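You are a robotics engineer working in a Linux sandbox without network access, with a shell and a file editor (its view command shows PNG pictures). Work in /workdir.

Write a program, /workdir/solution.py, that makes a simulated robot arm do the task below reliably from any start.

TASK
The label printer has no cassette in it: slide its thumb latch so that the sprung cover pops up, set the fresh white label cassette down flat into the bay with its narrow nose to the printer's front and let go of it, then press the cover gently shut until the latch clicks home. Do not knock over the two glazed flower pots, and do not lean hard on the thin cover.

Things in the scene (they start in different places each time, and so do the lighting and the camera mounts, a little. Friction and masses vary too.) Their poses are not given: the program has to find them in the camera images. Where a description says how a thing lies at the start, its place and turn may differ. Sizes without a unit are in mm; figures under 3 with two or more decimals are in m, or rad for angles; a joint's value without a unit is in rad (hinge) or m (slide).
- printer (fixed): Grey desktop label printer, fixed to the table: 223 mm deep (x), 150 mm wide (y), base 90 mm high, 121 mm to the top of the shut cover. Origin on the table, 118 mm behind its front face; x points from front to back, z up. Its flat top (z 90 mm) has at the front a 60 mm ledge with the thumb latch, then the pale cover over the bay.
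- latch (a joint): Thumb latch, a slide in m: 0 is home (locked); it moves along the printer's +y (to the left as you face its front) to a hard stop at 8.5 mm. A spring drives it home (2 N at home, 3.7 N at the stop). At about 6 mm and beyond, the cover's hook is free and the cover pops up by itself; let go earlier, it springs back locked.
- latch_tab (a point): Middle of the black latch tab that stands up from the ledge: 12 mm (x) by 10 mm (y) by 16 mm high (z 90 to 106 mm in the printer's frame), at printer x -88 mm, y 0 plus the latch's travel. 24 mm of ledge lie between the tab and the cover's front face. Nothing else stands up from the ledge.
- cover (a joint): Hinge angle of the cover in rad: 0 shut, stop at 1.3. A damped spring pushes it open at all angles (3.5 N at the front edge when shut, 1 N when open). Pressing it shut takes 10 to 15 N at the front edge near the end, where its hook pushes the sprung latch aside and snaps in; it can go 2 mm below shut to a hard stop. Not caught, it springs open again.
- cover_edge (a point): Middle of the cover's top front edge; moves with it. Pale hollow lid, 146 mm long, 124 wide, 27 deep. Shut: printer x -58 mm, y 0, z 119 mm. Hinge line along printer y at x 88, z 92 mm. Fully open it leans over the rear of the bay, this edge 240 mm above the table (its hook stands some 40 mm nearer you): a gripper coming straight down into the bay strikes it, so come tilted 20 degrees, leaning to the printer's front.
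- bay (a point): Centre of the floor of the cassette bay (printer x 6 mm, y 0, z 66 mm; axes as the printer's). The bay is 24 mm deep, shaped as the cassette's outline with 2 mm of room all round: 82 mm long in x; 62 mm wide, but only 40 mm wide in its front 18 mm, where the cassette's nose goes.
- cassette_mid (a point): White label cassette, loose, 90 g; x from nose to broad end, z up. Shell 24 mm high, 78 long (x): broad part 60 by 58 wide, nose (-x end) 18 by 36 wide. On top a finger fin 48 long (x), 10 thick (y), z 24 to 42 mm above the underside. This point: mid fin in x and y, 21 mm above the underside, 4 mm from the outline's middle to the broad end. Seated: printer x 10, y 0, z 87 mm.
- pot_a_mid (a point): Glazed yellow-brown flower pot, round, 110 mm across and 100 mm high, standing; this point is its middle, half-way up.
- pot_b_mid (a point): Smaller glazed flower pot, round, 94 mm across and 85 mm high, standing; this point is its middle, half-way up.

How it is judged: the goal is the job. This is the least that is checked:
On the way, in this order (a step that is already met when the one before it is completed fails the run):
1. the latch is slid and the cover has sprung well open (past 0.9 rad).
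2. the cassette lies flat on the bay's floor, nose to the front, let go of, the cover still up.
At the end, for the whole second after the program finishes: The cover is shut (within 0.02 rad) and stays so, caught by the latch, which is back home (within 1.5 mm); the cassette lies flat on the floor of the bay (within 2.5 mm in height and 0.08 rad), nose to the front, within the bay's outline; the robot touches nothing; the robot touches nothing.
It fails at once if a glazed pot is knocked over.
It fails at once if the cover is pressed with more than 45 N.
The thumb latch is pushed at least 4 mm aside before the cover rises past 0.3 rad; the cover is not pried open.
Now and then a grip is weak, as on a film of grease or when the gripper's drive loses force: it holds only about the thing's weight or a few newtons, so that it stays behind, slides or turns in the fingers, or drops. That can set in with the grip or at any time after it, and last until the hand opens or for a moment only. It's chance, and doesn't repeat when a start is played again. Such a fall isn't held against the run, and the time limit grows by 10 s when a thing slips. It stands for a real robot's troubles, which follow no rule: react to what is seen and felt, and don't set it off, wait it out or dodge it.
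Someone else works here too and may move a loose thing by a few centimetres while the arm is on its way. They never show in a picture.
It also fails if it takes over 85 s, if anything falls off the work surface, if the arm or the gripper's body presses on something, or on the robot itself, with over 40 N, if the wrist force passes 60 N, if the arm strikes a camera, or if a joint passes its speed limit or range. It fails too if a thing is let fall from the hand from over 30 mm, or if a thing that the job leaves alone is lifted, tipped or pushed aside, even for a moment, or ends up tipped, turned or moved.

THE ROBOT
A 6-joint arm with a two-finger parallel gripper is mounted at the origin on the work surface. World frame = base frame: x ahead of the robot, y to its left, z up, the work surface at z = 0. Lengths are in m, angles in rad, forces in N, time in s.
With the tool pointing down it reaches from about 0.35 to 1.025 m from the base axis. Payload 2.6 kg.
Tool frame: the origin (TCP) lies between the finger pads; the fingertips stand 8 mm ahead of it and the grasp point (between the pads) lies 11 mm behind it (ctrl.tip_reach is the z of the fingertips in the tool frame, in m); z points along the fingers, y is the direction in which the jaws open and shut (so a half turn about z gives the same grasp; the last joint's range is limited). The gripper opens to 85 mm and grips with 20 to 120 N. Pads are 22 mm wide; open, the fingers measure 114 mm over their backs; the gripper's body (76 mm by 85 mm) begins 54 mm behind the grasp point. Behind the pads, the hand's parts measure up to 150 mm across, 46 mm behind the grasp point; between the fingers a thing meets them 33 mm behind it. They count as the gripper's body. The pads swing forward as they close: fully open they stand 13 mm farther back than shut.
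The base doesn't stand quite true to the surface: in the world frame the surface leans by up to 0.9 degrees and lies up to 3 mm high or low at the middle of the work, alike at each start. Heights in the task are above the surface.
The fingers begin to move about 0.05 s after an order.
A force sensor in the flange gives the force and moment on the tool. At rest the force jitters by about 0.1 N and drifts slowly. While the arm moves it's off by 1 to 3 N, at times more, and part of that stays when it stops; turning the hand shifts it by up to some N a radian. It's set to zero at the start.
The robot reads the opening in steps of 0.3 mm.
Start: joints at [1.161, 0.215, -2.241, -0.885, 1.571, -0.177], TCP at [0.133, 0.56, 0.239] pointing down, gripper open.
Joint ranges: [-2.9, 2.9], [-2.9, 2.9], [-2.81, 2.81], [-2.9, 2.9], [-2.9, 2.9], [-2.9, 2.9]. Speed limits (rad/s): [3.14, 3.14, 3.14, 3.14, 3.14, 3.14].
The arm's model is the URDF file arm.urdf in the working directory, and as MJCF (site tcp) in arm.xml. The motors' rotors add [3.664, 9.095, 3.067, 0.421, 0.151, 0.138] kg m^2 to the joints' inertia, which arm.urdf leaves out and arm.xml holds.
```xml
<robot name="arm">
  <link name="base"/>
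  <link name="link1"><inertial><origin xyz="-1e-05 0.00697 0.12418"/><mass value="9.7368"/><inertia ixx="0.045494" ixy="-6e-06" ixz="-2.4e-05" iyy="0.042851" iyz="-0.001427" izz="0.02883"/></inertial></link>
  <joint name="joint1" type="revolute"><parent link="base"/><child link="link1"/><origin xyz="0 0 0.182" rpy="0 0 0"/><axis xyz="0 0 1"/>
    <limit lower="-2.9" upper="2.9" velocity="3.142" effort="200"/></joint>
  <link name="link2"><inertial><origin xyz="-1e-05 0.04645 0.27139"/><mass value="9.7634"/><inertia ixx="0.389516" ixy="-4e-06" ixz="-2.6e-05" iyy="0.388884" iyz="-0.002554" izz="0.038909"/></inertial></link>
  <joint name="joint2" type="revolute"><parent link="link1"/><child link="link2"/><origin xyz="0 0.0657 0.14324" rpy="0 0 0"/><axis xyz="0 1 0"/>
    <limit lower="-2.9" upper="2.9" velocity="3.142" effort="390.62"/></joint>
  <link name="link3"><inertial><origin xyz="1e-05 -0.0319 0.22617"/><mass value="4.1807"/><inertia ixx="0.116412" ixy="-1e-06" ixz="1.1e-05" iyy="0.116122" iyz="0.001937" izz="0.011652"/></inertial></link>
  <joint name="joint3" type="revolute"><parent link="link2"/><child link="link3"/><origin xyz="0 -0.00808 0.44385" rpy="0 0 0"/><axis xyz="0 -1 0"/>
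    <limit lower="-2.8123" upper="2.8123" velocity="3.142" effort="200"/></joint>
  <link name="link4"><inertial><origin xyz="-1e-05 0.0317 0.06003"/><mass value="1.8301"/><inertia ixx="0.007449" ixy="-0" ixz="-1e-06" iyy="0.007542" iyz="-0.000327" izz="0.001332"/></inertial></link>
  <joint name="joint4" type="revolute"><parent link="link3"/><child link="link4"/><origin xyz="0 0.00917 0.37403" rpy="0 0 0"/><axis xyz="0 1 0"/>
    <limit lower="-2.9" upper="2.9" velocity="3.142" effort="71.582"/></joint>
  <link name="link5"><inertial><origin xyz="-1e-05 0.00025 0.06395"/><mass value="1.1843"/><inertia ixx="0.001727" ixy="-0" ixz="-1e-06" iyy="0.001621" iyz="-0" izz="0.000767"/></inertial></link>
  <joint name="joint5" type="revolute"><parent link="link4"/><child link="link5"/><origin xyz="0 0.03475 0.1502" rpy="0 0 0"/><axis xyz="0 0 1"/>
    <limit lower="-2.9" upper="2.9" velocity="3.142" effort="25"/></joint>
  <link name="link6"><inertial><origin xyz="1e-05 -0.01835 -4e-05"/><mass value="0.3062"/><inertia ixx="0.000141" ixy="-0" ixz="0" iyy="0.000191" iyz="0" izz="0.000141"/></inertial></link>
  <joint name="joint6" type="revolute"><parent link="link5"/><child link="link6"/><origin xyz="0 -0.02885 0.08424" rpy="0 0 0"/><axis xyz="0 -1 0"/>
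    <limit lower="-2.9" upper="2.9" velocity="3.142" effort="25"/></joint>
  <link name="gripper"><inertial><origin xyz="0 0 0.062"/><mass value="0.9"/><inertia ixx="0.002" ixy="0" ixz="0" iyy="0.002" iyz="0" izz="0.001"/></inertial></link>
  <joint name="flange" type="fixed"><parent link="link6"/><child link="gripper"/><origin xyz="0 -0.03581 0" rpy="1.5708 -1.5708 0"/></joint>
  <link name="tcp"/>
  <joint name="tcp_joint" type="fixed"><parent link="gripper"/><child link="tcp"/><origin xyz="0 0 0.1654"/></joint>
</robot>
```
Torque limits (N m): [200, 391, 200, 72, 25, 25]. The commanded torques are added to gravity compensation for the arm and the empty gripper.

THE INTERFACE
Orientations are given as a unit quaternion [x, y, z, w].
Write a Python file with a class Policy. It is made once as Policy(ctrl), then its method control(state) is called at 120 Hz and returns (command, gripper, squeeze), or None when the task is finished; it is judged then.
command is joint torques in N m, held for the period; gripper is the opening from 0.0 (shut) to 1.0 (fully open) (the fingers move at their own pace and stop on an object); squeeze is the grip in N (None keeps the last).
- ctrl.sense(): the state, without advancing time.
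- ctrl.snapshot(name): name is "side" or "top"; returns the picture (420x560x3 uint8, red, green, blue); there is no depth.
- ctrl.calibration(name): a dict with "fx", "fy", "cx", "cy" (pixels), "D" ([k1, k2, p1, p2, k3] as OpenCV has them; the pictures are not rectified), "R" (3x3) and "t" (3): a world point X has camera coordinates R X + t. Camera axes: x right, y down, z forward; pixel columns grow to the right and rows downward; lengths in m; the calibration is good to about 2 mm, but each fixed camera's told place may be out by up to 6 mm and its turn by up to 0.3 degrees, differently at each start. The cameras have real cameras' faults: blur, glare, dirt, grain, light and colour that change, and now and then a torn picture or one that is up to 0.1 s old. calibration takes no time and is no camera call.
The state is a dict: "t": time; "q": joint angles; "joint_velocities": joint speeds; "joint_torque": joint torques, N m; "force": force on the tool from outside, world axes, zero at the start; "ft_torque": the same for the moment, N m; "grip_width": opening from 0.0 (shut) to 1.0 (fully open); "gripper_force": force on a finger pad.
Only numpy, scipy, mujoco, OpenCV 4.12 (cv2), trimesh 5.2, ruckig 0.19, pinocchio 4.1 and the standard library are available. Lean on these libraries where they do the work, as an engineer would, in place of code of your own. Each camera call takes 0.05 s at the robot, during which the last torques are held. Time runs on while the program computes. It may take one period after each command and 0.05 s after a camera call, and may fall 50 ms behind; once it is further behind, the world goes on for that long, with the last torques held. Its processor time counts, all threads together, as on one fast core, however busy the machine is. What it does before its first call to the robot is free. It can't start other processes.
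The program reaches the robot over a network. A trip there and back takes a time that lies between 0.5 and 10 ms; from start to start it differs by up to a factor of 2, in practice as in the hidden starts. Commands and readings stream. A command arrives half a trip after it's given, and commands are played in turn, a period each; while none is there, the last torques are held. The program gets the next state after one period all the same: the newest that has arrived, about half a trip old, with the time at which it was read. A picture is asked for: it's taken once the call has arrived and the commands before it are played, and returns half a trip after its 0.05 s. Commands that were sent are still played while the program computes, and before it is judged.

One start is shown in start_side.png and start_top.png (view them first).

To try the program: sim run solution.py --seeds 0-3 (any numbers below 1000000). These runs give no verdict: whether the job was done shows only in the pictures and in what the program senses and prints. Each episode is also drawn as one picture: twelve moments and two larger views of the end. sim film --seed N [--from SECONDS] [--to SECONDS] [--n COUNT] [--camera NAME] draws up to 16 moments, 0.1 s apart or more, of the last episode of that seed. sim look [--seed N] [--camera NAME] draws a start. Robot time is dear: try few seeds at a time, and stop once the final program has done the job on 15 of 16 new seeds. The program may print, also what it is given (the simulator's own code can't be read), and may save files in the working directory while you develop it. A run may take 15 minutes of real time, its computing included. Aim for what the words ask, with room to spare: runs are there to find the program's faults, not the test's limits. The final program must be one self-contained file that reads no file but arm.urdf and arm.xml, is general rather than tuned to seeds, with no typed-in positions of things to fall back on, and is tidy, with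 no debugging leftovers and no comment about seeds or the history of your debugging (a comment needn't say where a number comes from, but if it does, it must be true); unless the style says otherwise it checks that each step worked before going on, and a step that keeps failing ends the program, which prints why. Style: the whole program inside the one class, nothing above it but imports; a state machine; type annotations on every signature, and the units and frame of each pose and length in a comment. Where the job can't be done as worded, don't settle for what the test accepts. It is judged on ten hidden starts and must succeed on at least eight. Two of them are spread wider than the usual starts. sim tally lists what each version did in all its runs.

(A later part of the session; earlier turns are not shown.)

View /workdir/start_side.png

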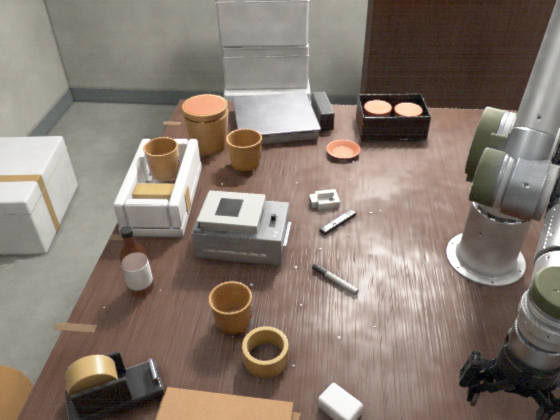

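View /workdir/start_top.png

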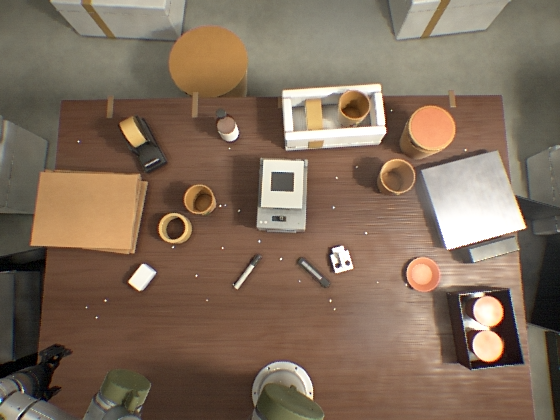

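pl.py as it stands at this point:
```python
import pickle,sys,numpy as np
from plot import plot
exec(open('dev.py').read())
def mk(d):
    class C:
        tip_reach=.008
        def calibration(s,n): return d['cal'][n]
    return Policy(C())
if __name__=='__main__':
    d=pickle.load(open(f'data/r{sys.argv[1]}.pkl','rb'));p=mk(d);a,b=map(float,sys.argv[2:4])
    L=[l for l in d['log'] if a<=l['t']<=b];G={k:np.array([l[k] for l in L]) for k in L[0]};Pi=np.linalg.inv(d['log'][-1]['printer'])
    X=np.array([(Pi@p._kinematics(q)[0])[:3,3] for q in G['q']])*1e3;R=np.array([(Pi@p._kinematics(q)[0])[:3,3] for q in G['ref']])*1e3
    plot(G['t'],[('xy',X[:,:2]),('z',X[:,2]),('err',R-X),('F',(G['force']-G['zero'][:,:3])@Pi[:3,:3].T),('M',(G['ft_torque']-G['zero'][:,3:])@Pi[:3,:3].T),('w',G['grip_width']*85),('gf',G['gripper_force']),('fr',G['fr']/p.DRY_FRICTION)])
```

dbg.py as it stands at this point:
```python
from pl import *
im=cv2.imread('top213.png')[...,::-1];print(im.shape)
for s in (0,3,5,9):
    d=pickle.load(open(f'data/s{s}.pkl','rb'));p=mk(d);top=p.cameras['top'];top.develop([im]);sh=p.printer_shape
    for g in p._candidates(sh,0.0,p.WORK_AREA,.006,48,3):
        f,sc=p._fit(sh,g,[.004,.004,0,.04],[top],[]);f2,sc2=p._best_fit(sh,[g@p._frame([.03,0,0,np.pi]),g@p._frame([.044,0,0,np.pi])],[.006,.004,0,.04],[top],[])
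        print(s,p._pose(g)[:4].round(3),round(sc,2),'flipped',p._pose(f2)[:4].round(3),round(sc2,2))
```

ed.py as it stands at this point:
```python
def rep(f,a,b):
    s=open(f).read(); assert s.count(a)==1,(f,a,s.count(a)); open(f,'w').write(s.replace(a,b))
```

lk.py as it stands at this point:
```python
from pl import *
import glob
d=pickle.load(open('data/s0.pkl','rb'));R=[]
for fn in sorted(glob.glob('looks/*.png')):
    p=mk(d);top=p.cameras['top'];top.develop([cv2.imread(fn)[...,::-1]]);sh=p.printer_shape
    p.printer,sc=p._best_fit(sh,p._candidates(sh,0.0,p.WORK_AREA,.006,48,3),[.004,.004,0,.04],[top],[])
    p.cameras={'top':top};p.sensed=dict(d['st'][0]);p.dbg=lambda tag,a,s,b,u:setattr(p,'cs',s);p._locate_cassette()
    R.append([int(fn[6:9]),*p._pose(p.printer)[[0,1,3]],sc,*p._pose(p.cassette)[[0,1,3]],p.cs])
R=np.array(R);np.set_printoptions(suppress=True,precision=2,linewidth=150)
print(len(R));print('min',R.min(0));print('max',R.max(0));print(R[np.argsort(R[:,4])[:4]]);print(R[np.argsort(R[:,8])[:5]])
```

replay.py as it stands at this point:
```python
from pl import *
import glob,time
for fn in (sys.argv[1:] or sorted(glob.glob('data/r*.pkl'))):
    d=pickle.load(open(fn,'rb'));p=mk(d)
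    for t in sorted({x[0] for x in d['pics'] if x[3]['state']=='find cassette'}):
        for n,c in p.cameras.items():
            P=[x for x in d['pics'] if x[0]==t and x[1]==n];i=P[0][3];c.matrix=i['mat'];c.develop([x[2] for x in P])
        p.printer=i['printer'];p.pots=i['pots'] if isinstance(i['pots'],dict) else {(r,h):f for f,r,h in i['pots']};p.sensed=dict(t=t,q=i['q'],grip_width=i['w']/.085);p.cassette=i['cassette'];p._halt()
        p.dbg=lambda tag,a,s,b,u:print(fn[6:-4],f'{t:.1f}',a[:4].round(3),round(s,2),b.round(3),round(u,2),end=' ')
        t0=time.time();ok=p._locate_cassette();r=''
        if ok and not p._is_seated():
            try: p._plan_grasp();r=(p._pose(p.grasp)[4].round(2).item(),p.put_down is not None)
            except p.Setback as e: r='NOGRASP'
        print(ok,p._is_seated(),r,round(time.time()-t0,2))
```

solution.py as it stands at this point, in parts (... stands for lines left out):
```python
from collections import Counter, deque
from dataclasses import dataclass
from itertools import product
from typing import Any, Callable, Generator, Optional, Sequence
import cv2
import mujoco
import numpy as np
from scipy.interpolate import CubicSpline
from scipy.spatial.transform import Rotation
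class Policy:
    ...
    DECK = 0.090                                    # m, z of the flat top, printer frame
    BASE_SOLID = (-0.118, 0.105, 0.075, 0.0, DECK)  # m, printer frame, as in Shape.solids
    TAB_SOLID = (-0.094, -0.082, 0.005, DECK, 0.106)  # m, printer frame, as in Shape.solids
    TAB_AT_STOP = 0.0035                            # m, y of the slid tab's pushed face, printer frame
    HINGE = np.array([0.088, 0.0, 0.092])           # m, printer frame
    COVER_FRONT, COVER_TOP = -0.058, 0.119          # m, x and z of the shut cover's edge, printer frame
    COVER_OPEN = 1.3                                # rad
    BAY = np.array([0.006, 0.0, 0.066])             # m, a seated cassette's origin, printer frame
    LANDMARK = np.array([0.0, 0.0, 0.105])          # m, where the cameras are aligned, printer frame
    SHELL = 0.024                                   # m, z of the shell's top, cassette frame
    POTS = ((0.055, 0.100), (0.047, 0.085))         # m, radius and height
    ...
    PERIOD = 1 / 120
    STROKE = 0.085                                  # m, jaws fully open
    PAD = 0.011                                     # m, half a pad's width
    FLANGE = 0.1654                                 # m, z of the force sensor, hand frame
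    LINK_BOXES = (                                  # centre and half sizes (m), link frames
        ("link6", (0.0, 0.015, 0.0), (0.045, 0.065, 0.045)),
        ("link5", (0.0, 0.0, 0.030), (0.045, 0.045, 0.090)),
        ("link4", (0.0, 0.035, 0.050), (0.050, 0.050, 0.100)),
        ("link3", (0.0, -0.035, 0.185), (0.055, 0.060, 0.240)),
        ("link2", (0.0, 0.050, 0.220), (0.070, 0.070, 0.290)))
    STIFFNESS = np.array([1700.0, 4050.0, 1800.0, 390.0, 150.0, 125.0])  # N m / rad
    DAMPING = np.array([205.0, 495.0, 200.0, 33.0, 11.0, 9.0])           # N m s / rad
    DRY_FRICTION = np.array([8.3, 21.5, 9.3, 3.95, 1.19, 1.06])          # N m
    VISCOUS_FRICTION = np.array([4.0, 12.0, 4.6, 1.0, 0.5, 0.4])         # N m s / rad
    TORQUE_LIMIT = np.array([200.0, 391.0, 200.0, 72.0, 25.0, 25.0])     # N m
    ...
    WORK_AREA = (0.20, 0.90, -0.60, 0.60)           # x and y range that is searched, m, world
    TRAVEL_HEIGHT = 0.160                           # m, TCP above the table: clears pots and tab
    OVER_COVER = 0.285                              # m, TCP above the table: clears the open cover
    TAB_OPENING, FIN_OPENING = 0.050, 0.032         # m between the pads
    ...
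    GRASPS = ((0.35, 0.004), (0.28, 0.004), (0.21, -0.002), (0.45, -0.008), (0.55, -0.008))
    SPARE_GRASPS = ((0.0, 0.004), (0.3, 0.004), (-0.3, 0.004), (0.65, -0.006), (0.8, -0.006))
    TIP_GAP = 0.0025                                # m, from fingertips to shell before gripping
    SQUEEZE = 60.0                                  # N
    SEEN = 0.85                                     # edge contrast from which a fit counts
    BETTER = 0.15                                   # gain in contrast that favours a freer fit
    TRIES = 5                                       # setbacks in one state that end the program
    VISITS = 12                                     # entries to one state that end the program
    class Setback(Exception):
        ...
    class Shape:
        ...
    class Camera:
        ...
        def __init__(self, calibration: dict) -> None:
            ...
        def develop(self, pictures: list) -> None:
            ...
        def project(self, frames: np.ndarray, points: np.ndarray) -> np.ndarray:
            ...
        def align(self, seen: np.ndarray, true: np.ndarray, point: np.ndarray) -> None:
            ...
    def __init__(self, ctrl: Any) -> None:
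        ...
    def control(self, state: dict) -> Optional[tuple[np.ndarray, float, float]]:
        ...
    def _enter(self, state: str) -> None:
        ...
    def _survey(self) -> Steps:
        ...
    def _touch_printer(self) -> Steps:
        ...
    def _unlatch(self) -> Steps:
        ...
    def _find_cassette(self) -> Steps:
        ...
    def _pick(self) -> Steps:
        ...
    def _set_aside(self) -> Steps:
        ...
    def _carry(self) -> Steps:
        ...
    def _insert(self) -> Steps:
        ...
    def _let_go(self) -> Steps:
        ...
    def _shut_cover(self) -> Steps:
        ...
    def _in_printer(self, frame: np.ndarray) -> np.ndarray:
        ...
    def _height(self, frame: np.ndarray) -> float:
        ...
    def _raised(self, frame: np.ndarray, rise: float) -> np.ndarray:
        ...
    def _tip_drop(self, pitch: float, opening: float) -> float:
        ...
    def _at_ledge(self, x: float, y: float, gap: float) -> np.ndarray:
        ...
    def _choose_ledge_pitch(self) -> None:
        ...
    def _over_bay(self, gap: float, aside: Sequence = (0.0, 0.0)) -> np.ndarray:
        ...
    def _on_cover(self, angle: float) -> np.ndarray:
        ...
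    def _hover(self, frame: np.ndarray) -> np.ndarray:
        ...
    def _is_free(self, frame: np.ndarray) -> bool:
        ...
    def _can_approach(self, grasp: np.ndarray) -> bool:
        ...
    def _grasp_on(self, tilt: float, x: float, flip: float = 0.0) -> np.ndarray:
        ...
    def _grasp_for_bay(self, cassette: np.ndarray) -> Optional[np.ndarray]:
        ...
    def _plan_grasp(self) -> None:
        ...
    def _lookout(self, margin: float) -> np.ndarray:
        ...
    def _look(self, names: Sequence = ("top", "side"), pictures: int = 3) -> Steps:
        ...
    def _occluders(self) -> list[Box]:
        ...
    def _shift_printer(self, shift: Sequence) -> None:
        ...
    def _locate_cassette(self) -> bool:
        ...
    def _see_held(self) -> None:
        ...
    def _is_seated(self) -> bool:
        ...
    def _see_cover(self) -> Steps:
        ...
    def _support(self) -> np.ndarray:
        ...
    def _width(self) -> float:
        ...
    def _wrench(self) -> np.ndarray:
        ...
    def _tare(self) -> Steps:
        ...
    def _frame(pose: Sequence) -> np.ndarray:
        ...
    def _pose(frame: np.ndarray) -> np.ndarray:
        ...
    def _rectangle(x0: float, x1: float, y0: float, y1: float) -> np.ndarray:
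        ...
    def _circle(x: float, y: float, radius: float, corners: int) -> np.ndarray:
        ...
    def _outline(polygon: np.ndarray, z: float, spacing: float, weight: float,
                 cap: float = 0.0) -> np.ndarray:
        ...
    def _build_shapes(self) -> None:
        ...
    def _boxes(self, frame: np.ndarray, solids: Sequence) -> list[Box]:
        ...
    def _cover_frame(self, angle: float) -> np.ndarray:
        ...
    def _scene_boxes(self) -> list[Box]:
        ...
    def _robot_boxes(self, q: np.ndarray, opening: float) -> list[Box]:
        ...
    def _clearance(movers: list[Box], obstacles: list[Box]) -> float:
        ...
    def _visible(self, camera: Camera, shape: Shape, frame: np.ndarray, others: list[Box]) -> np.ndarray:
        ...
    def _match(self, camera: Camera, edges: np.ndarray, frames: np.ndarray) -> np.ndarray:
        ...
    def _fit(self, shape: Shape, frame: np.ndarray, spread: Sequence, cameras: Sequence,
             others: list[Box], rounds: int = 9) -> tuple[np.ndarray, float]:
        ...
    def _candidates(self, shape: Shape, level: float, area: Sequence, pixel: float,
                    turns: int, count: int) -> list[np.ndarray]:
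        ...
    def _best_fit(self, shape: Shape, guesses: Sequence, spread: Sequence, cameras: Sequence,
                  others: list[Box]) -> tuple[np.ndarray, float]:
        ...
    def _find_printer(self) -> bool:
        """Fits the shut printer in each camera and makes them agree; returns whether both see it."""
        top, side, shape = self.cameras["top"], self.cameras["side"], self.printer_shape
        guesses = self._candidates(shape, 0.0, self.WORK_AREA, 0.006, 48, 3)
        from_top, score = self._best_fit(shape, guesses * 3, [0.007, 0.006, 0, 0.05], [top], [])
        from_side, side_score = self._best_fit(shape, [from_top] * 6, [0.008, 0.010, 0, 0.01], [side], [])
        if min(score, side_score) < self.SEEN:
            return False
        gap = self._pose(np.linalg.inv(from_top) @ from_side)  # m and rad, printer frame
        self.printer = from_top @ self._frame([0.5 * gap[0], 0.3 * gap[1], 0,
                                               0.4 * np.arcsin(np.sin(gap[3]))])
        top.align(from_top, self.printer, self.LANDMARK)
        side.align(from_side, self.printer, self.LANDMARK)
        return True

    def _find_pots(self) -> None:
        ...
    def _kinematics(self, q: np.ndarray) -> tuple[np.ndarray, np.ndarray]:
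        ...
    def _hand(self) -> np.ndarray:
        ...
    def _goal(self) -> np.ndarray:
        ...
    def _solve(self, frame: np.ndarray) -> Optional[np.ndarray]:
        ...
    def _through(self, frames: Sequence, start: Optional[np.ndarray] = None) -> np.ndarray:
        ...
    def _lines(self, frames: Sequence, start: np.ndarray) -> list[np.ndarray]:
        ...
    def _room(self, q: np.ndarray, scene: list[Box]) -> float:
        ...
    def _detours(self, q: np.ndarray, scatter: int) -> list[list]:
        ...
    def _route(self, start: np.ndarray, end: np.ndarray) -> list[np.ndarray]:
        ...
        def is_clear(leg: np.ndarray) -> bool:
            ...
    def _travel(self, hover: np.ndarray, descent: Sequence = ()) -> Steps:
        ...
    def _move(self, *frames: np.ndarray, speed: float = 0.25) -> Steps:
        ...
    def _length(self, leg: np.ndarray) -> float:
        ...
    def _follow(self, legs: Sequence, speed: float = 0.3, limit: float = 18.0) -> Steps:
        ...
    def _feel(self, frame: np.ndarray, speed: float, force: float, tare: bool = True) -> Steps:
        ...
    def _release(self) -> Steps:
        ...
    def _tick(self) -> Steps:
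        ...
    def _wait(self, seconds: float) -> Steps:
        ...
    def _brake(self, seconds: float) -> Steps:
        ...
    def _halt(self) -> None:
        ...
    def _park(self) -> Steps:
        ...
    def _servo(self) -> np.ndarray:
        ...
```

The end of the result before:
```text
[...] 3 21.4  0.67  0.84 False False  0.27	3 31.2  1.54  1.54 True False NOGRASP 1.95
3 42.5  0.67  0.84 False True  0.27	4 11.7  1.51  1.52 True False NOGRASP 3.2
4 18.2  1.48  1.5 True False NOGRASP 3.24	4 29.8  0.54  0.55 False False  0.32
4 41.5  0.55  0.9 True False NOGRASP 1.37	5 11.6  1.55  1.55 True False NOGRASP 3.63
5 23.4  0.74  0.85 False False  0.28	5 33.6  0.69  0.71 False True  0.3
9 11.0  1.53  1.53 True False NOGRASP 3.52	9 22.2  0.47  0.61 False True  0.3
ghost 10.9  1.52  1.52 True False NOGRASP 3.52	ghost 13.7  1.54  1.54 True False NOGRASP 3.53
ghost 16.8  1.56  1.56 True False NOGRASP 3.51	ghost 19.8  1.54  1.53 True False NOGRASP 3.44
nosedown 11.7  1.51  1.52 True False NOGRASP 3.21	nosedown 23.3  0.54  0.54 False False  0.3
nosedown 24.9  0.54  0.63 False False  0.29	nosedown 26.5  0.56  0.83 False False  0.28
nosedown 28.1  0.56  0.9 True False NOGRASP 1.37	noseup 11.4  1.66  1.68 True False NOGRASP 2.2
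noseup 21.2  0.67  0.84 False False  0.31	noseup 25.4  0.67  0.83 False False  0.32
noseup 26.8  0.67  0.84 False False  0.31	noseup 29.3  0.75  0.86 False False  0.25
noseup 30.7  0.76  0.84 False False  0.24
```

```bash
cd /workdir; sed -i "s/p.cassette=i\['cassette'\]/&;p.cover_angle=1.3/" replay.py; export OMP_NUM_THREADS=1; cat > dbg.py <<'E'
from pl import *
import glob
d=pickle.load(open('data/s0.pkl','rb'));p=mk(d);top=p.cameras['top'];sh=p.printer_shape
top.develop([cv2.imread('looks/313.png')[...,::-1]])
for g in p._candidates(sh,0.0,p.WORK_AREA,.006,48,3)[:2]:
    print(p._pose(g)[:4].round(3),[(p._pose(f)[[0,1,3]].round(3).tolist(),round(s,2)) for f,s in (p._fit(sh,g,[.004,.004,0,.04],[top],[],3) for _ in range(3))])
for name,rep,sp in (('now',1,[.004,.004,0,.04]),('wider x3',3,[.006,.006,0,.06])):
    bad=0;n=0
    for fn in sorted(glob.glob('looks/*.png')):
        top.develop([cv2.imread(fn)[...,::-1]]);G=p._candidates(sh,0.0,p.WORK_AREA,.006,48,3)
        S=np.array([p._best_fit(sh,G*rep,sp,[top],[])[1] for _ in range(4)]);bad+=(S<max(S.max()-.05,1.4)).sum();n+=4
    print(name,bad,n)
E
python dbg.py | grep -v survey; python replay.py | grep -v survey | sed -E 's/\[[^]]*\]//g' | paste - - -
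```

```text
[ 0.56  -0.084  0.    -3.272] [([0.569, -0.082, -3.21], 0.7), ([0.57, -0.082, -3.209], 0.7), ([0.57, -0.082, -3.207], 0.7)]
[ 0.578 -0.084  0.    -0.131] [([0.591, -0.084, -0.068], 1.75), ([0.591, -0.084, -0.071], 1.74), ([0.583, -0.083, -0.074], 1.02)]
now 0 324
wider x3 0 324
0 12.2  1.71  1.71 True False (-0.35, False) 0.32	0 26.2  1.49  1.53 True True  0.3	11 11.3  1.64  1.65 True False (-0.35, False) 0.33
11 20.2  1.65  1.65 True False (-0.35, False) 0.33	11 32.0  1.41  1.48 True True  0.32	12 11.4  1.49  1.49 True False (-0.35, False) 0.3
12 25.6  1.2  1.32 True True  0.26	15 11.3  1.64  1.64 True False (-0.35, False) 0.36	15 23.3  1.34  1.37 True True  0.32
2 11.1  1.57  1.58 True False (-0.35, False) 0.37	2 22.1  1.51  1.64 True True  0.34	20 12.5  1.65  1.65 True False (-0.35, False) 0.35
20 24.6  1.65  1.64 True True  0.31	21 11.6  1.57  1.58 True False (-0.35, False) 0.36	21 23.7  1.42  1.46 True True  0.32
22 12.3  1.66  1.67 True False (-0.35, False) 0.38	22 19.1  1.67  1.68 True False (-0.35, False) 0.33	22 25.9  1.66  1.67 True False (-0.35, False) 0.34
22 37.6  1.53  1.57 True True  0.32	3 11.5  1.66  1.68 True False (-0.35, False) 0.33	3 21.4  0.88  1.51 True False (-0.8, True) 0.42
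3 31.2  1.63  1.64 True False (-0.35, False) 0.31	3 42.5  1.52  1.58 True True  0.31	4 11.7  1.51  1.52 True False (-0.35, False) 0.35
4 18.2  1.48  1.5 True False (-0.35, False) 0.34	4 29.8  1.07  1.39 True False (-0.28, False) 0.36	4 41.5  1.47  1.54 True True  0.33
5 11.6  1.55  1.55 True False (-0.35, False) 0.32	5 23.4  1.33  1.3 True False (-0.35, False) 0.33	5 33.6  1.19  1.28 True True  0.34
9 11.0  1.53  1.53 True False (-0.35, False) 0.33	9 22.2  1.46  1.53 True True  0.33	ghost 10.9  1.52  1.52 True False (-0.35, False) 0.31
ghost 13.7  1.54  1.54 True False (-0.35, False) 0.3	ghost 16.8  1.56  1.56 True False (-0.35, False) 0.31	ghost 19.8  1.54  1.53 True False (-0.35, False) 0.32
nosedown 11.7  1.51  1.52 True False (-0.35, False) 0.35	nosedown 23.3  1.07  1.39 True False (-0.35, False) 0.35	nosedown 24.9  1.08  1.35 True False (-0.35, False) 0.35
nosedown 26.5  1.08  1.39 True False (-0.28, False) 0.35	nosedown 28.1  1.04  1.32 True False (-0.35, False) 0.33	noseup 11.4  1.66  1.68 True False (-0.35, False) 0.33
noseup 21.2  0.88  1.51 True False (-0.8, True) 0.44	noseup 25.4  0.87  1.48 True False (-0.8, True) 0.44	noseup 26.8  0.87  1.48 True False (-0.8, True) 0.42
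noseup 29.3  0.94  1.54 True False (-0.8, True) 0.39	noseup 30.7  0.87  1.5 True False (-0.8, True) 0.4
```

```bash
cd /workdir; python - <<'E'
from ed import rep
rep('vis.py','self._best_fit(shape, guesses, [0.004, 0.004, 0, 0.04], [top], [])','self._best_fit(shape, guesses * 3, [0.007, 0.006, 0, 0.05], [top], [])')
rep('vis.py','[from_top] * 3, [0.008, 0.010, 0, 0.01]','[from_top] * 6, [0.008, 0.010, 0, 0.01]')
E
cat head.py main.py vis.py mot.py | grep -v "self.dbg(" > solution.py; python - <<'E'
import ast
t=ast.parse(open('/workdir/solution.py').read());print({type(n).__name__ for n in t.body})
print([f.name for f in ast.walk(t) if isinstance(f,ast.FunctionDef) and (f.returns is None or any(a.annotation is None and a.arg!='self' for a in f.args.args))])
E
grep -n -i -E "dbg|seed|lambda" solution.py; sim run solution.py --seeds 213,400,401,402,403,404 | grep -v drawn
```

```text
{'ImportFrom', 'Import', 'ClassDef'}
[]
seed 213: ran (36.53 s, 0.98 s of it while the program computed)
  peaks (forces smoothed over 0.04 s; joint_speed as a share of its limit): {'wrist_N': 16.64, 'joint_speed': 0.65}
  printed:
    Done: the cassette is in the bay and the cover is latched.
seed 400: ran (33.75 s, 1.16 s of it while the program computed)
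  peaks (forces smoothed over 0.04 s; joint_speed as a share of its limit): {'wrist_N': 15.18, 'joint_speed': 0.6}
  printed:
    Done: the cassette is in the bay and the cover is latched.
seed 401: ran (36.42 s, 1.05 s of it while the program computed)
  peaks (forces smoothed over 0.04 s; joint_speed as a share of its limit): {'wrist_N': 14.05, 'joint_speed': 0.65}; upsets: ['cassette was moved 19 mm at 14.0 s']
  printed:
    Done: the cassette is in the bay and the cover is latched.
seed 402: ran (35.7 s, 1.08 s of it while the program computed)
  peaks (forces smoothed over 0.04 s; joint_speed as a share of its limit): {'wrist_N': 15.41, 'joint_speed': 0.65}; upsets: ['cassette was moved 20 mm at 1.7 s']
  printed:
    Done: the cassette is in the bay and the cover is latched.
seed 403: ran (35.06 s, 1.0 s of it while the program computed)
  peaks (forces smoothed over 0.04 s; joint_speed as a share of its limit): {'wrist_N': 14.81, 'joint_speed': 0.65}; upsets: ['cassette was moved 28 mm at 1.8 s']
  printed:
    Done: the cassette is in the bay and the cover is latched.
seed 404: ran (34.61 s, 1.04 s of it while the program computed)
  peaks (forces smoothed over 0.04 s; joint_speed as a share of its limit): {'wrist_N': 16.5, 'joint_speed': 0.65}; upsets: ['cassette was moved 27 mm at 2.0 s']
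  printed:
    Done: the cassette is in the bay and the cover is latched.
6 run
```

```bash
cd /workdir; sim run solution.py --seeds 405-410 | grep -v drawn
```

```text
seed 405: ran (36.47 s, 1.19 s of it while the program computed)
  peaks (forces smoothed over 0.04 s; joint_speed as a share of its limit): {'wrist_N': 15.11, 'joint_speed': 0.65}
  printed:
    Done: the cassette is in the bay and the cover is latched.
seed 406: ran (35.96 s, 1.13 s of it while the program computed)
  peaks (forces smoothed over 0.04 s; joint_speed as a share of its limit): {'wrist_N': 15.66, 'joint_speed': 0.65}
  printed:
    Done: the cassette is in the bay and the cover is latched.
seed 407: ran (35.53 s, 1.15 s of it while the program computed)
  peaks (forces smoothed over 0.04 s; joint_speed as a share of its limit): {'wrist_N': 15.63, 'joint_speed': 0.65}
  printed:
    Done: the cassette is in the bay and the cover is latched.
seed 408: ran (34.22 s, 1.07 s of it while the program computed)
  peaks (forces smoothed over 0.04 s; joint_speed as a share of its limit): {'wrist_N': 15.64, 'joint_speed': 0.65}; upsets: ['cassette was moved 26 mm at 3.2 s']
  printed:
    Done: the cassette is in the bay and the cover is latched.
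seed 409: ran (33.92 s, 1.17 s of it while the program computed)
  peaks (forces smoothed over 0.04 s; joint_speed as a share of its limit): {'wrist_N': 14.83, 'joint_speed': 0.63}
  printed:
    Done: the cassette is in the bay and the cover is latched.
seed 410: ran (35.36 s, 1.07 s of it while the program computed)
  peaks (forces smoothed over 0.04 s; joint_speed as a share of its limit): {'wrist_N': 15.45, 'joint_speed': 0.65}
  printed:
    Done: the cassette is in the bay and the cover is latched.
6 run
```

```bash
cd /workdir; sim run solution.py --seeds 411-415 | grep -v drawn; sim tally | tail -30; python - <<'E'
import cv2,glob,numpy as np,os
T=[]
for s in range(400,416):
    im=cv2.imread(max(glob.glob(f'pics/film_*_{s}.png'),key=os.path.getmtime))
    e=im[760:1090,720:1080].copy();cv2.putText(e,str(s),(4,22),0,.8,(0,255,0),2)
    m=cv2.resize(im[450+70:450+165,300+105:300+200],(130,130),interpolation=cv2.INTER_CUBIC);e[-130:,-130:]=m;T.append(e)
cv2.imwrite('z.png',np.vstack([np.hstack(T[i:i+4]) for i in range(0,16,4)]))
E
```

View /workdir/z.png

```text
seed 411: ran (33.87 s, 1.06 s of it while the program computed)
  peaks (forces smoothed over 0.04 s; joint_speed as a share of its limit): {'wrist_N': 16.44, 'joint_speed': 0.65}; upsets: ['cassette was moved 29 mm at 2.0 s']
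  printed:
    Done: the cassette is in the bay and the cover is latched.
seed 412: ran (36.21 s, 1.04 s of it while the program computed)
  peaks (forces smoothed over 0.04 s; joint_speed as a share of its limit): {'wrist_N': 15.22, 'joint_speed': 0.65}
  printed:
    Done: the cassette is in the bay and the cover is latched.
seed 413: ran (50.01 s, 1.44 s of it while the program computed)
  peaks (forces smoothed over 0.04 s; joint_speed as a share of its limit): {'wrist_N': 16.0, 'joint_speed': 0.65}; upsets: ['cassette was moved 29 mm at 11.2 s']
  printed:
    Done: the cassette is in the bay and the cover is latched.
seed 414: ran (48.47 s, 1.46 s of it while the program computed)
  peaks (forces smoothed over 0.04 s; joint_speed as a share of its limit): {'wrist_N': 17.04, 'joint_speed': 0.65}
  printed:
    Done: the cassette is in the bay and the cover is latched.
seed 415: ran (35.58 s, 1.11 s of it while the program computed)
  peaks (forces smoothed over 0.04 s; joint_speed as a share of its limit): {'wrist_N': 16.84, 'joint_speed': 0.65}
  printed:
    Done: the cassette is in the bay and the cover is latched.
5 run
version 1, cap.py: 4 runs, on seeds 0-3; peak wrist force 1 N, highest fall 0 mm, largest shift of a thing to be left alone 0 mm
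version 2, cap.py: 16 runs, on seeds 0-15; peak wrist force 1 N, highest fall 0 mm, largest shift of a thing to be left alone 0 mm
version 3, idt.py: 1 runs, on seeds 3; peak wrist force 4 N, highest fall 0 mm, largest shift of a thing to be left alone 0 mm
version 4, dev.py: 1 runs, on seeds 3; peak wrist force 30 N, highest fall 0 mm, largest shift of a thing to be left alone 0 mm
version 5, dev.py: 4 runs, on seeds 4-5,11-12; peak wrist force 17 N, highest fall 0 mm, largest shift of a thing to be left alone 0 mm
version 6, dev.py: 4 runs, on seeds 3-5,11; peak wrist force 17 N, highest fall 4 mm, largest shift of a thing to be left alone 0 mm
version 7, dev.py: 4 runs, on seeds 3-4,9,15; peak wrist force 16 N, highest fall 4 mm, largest shift of a thing to be left alone 0 mm
version 8, dev.py: 4 runs, on seeds 0,2-3,9; peak wrist force 18 N, highest fall 0 mm, largest shift of a thing to be left alone 0 mm
version 9, dev.py: 4 runs, on seeds 3,20-22; peak wrist force 17 N, highest fall 0 mm, largest shift of a thing to be left alone 0 mm
version 10, solution.py: 4 runs, on seeds 100-103; peak wrist force 18 N, highest fall 0 mm, largest shift of a thing to be left alone 0 mm
version 11, solution.py: 17 runs, on seeds 103,200-215; peak wrist force 17 N, highest fall 0 mm, largest shift of a thing to be left alone 0 mm
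version 12, solution.py as it stands: 17 runs, on seeds 213,400-415; peak wrist force 17 N, highest fall 0 mm, largest shift of a thing to be left alone 0 mm
```

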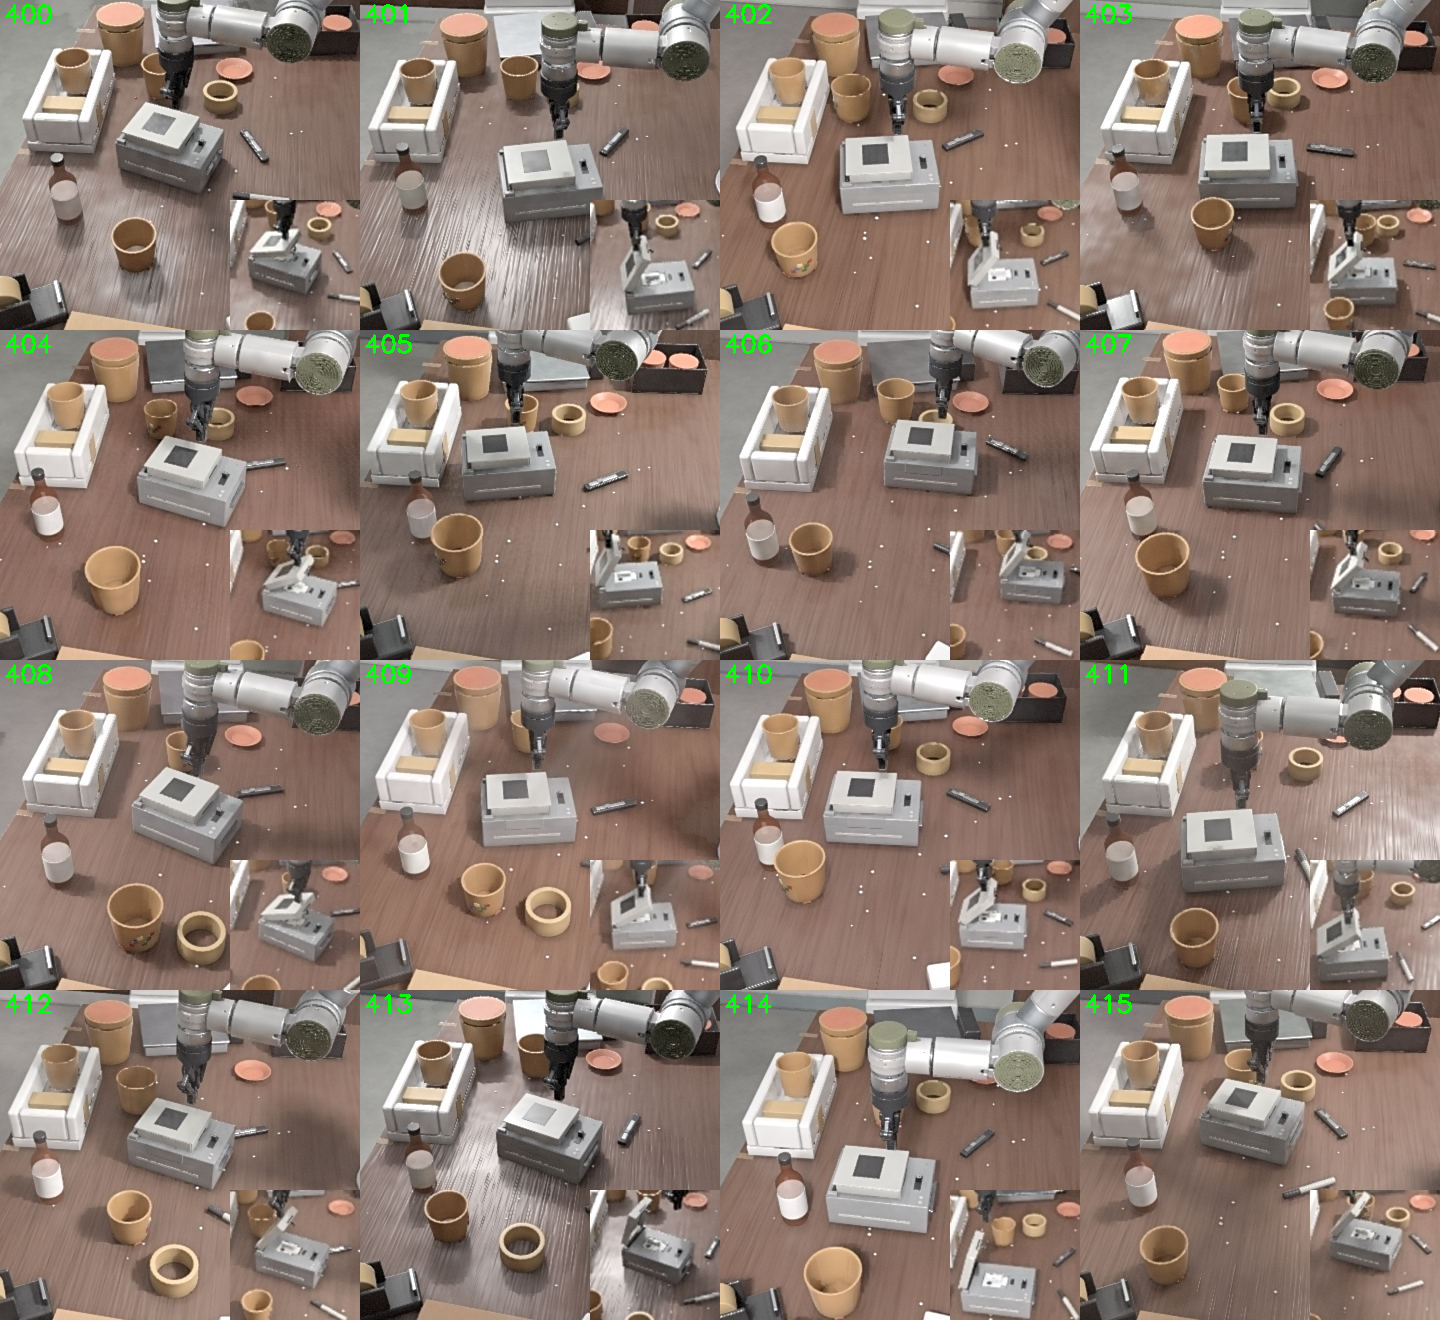

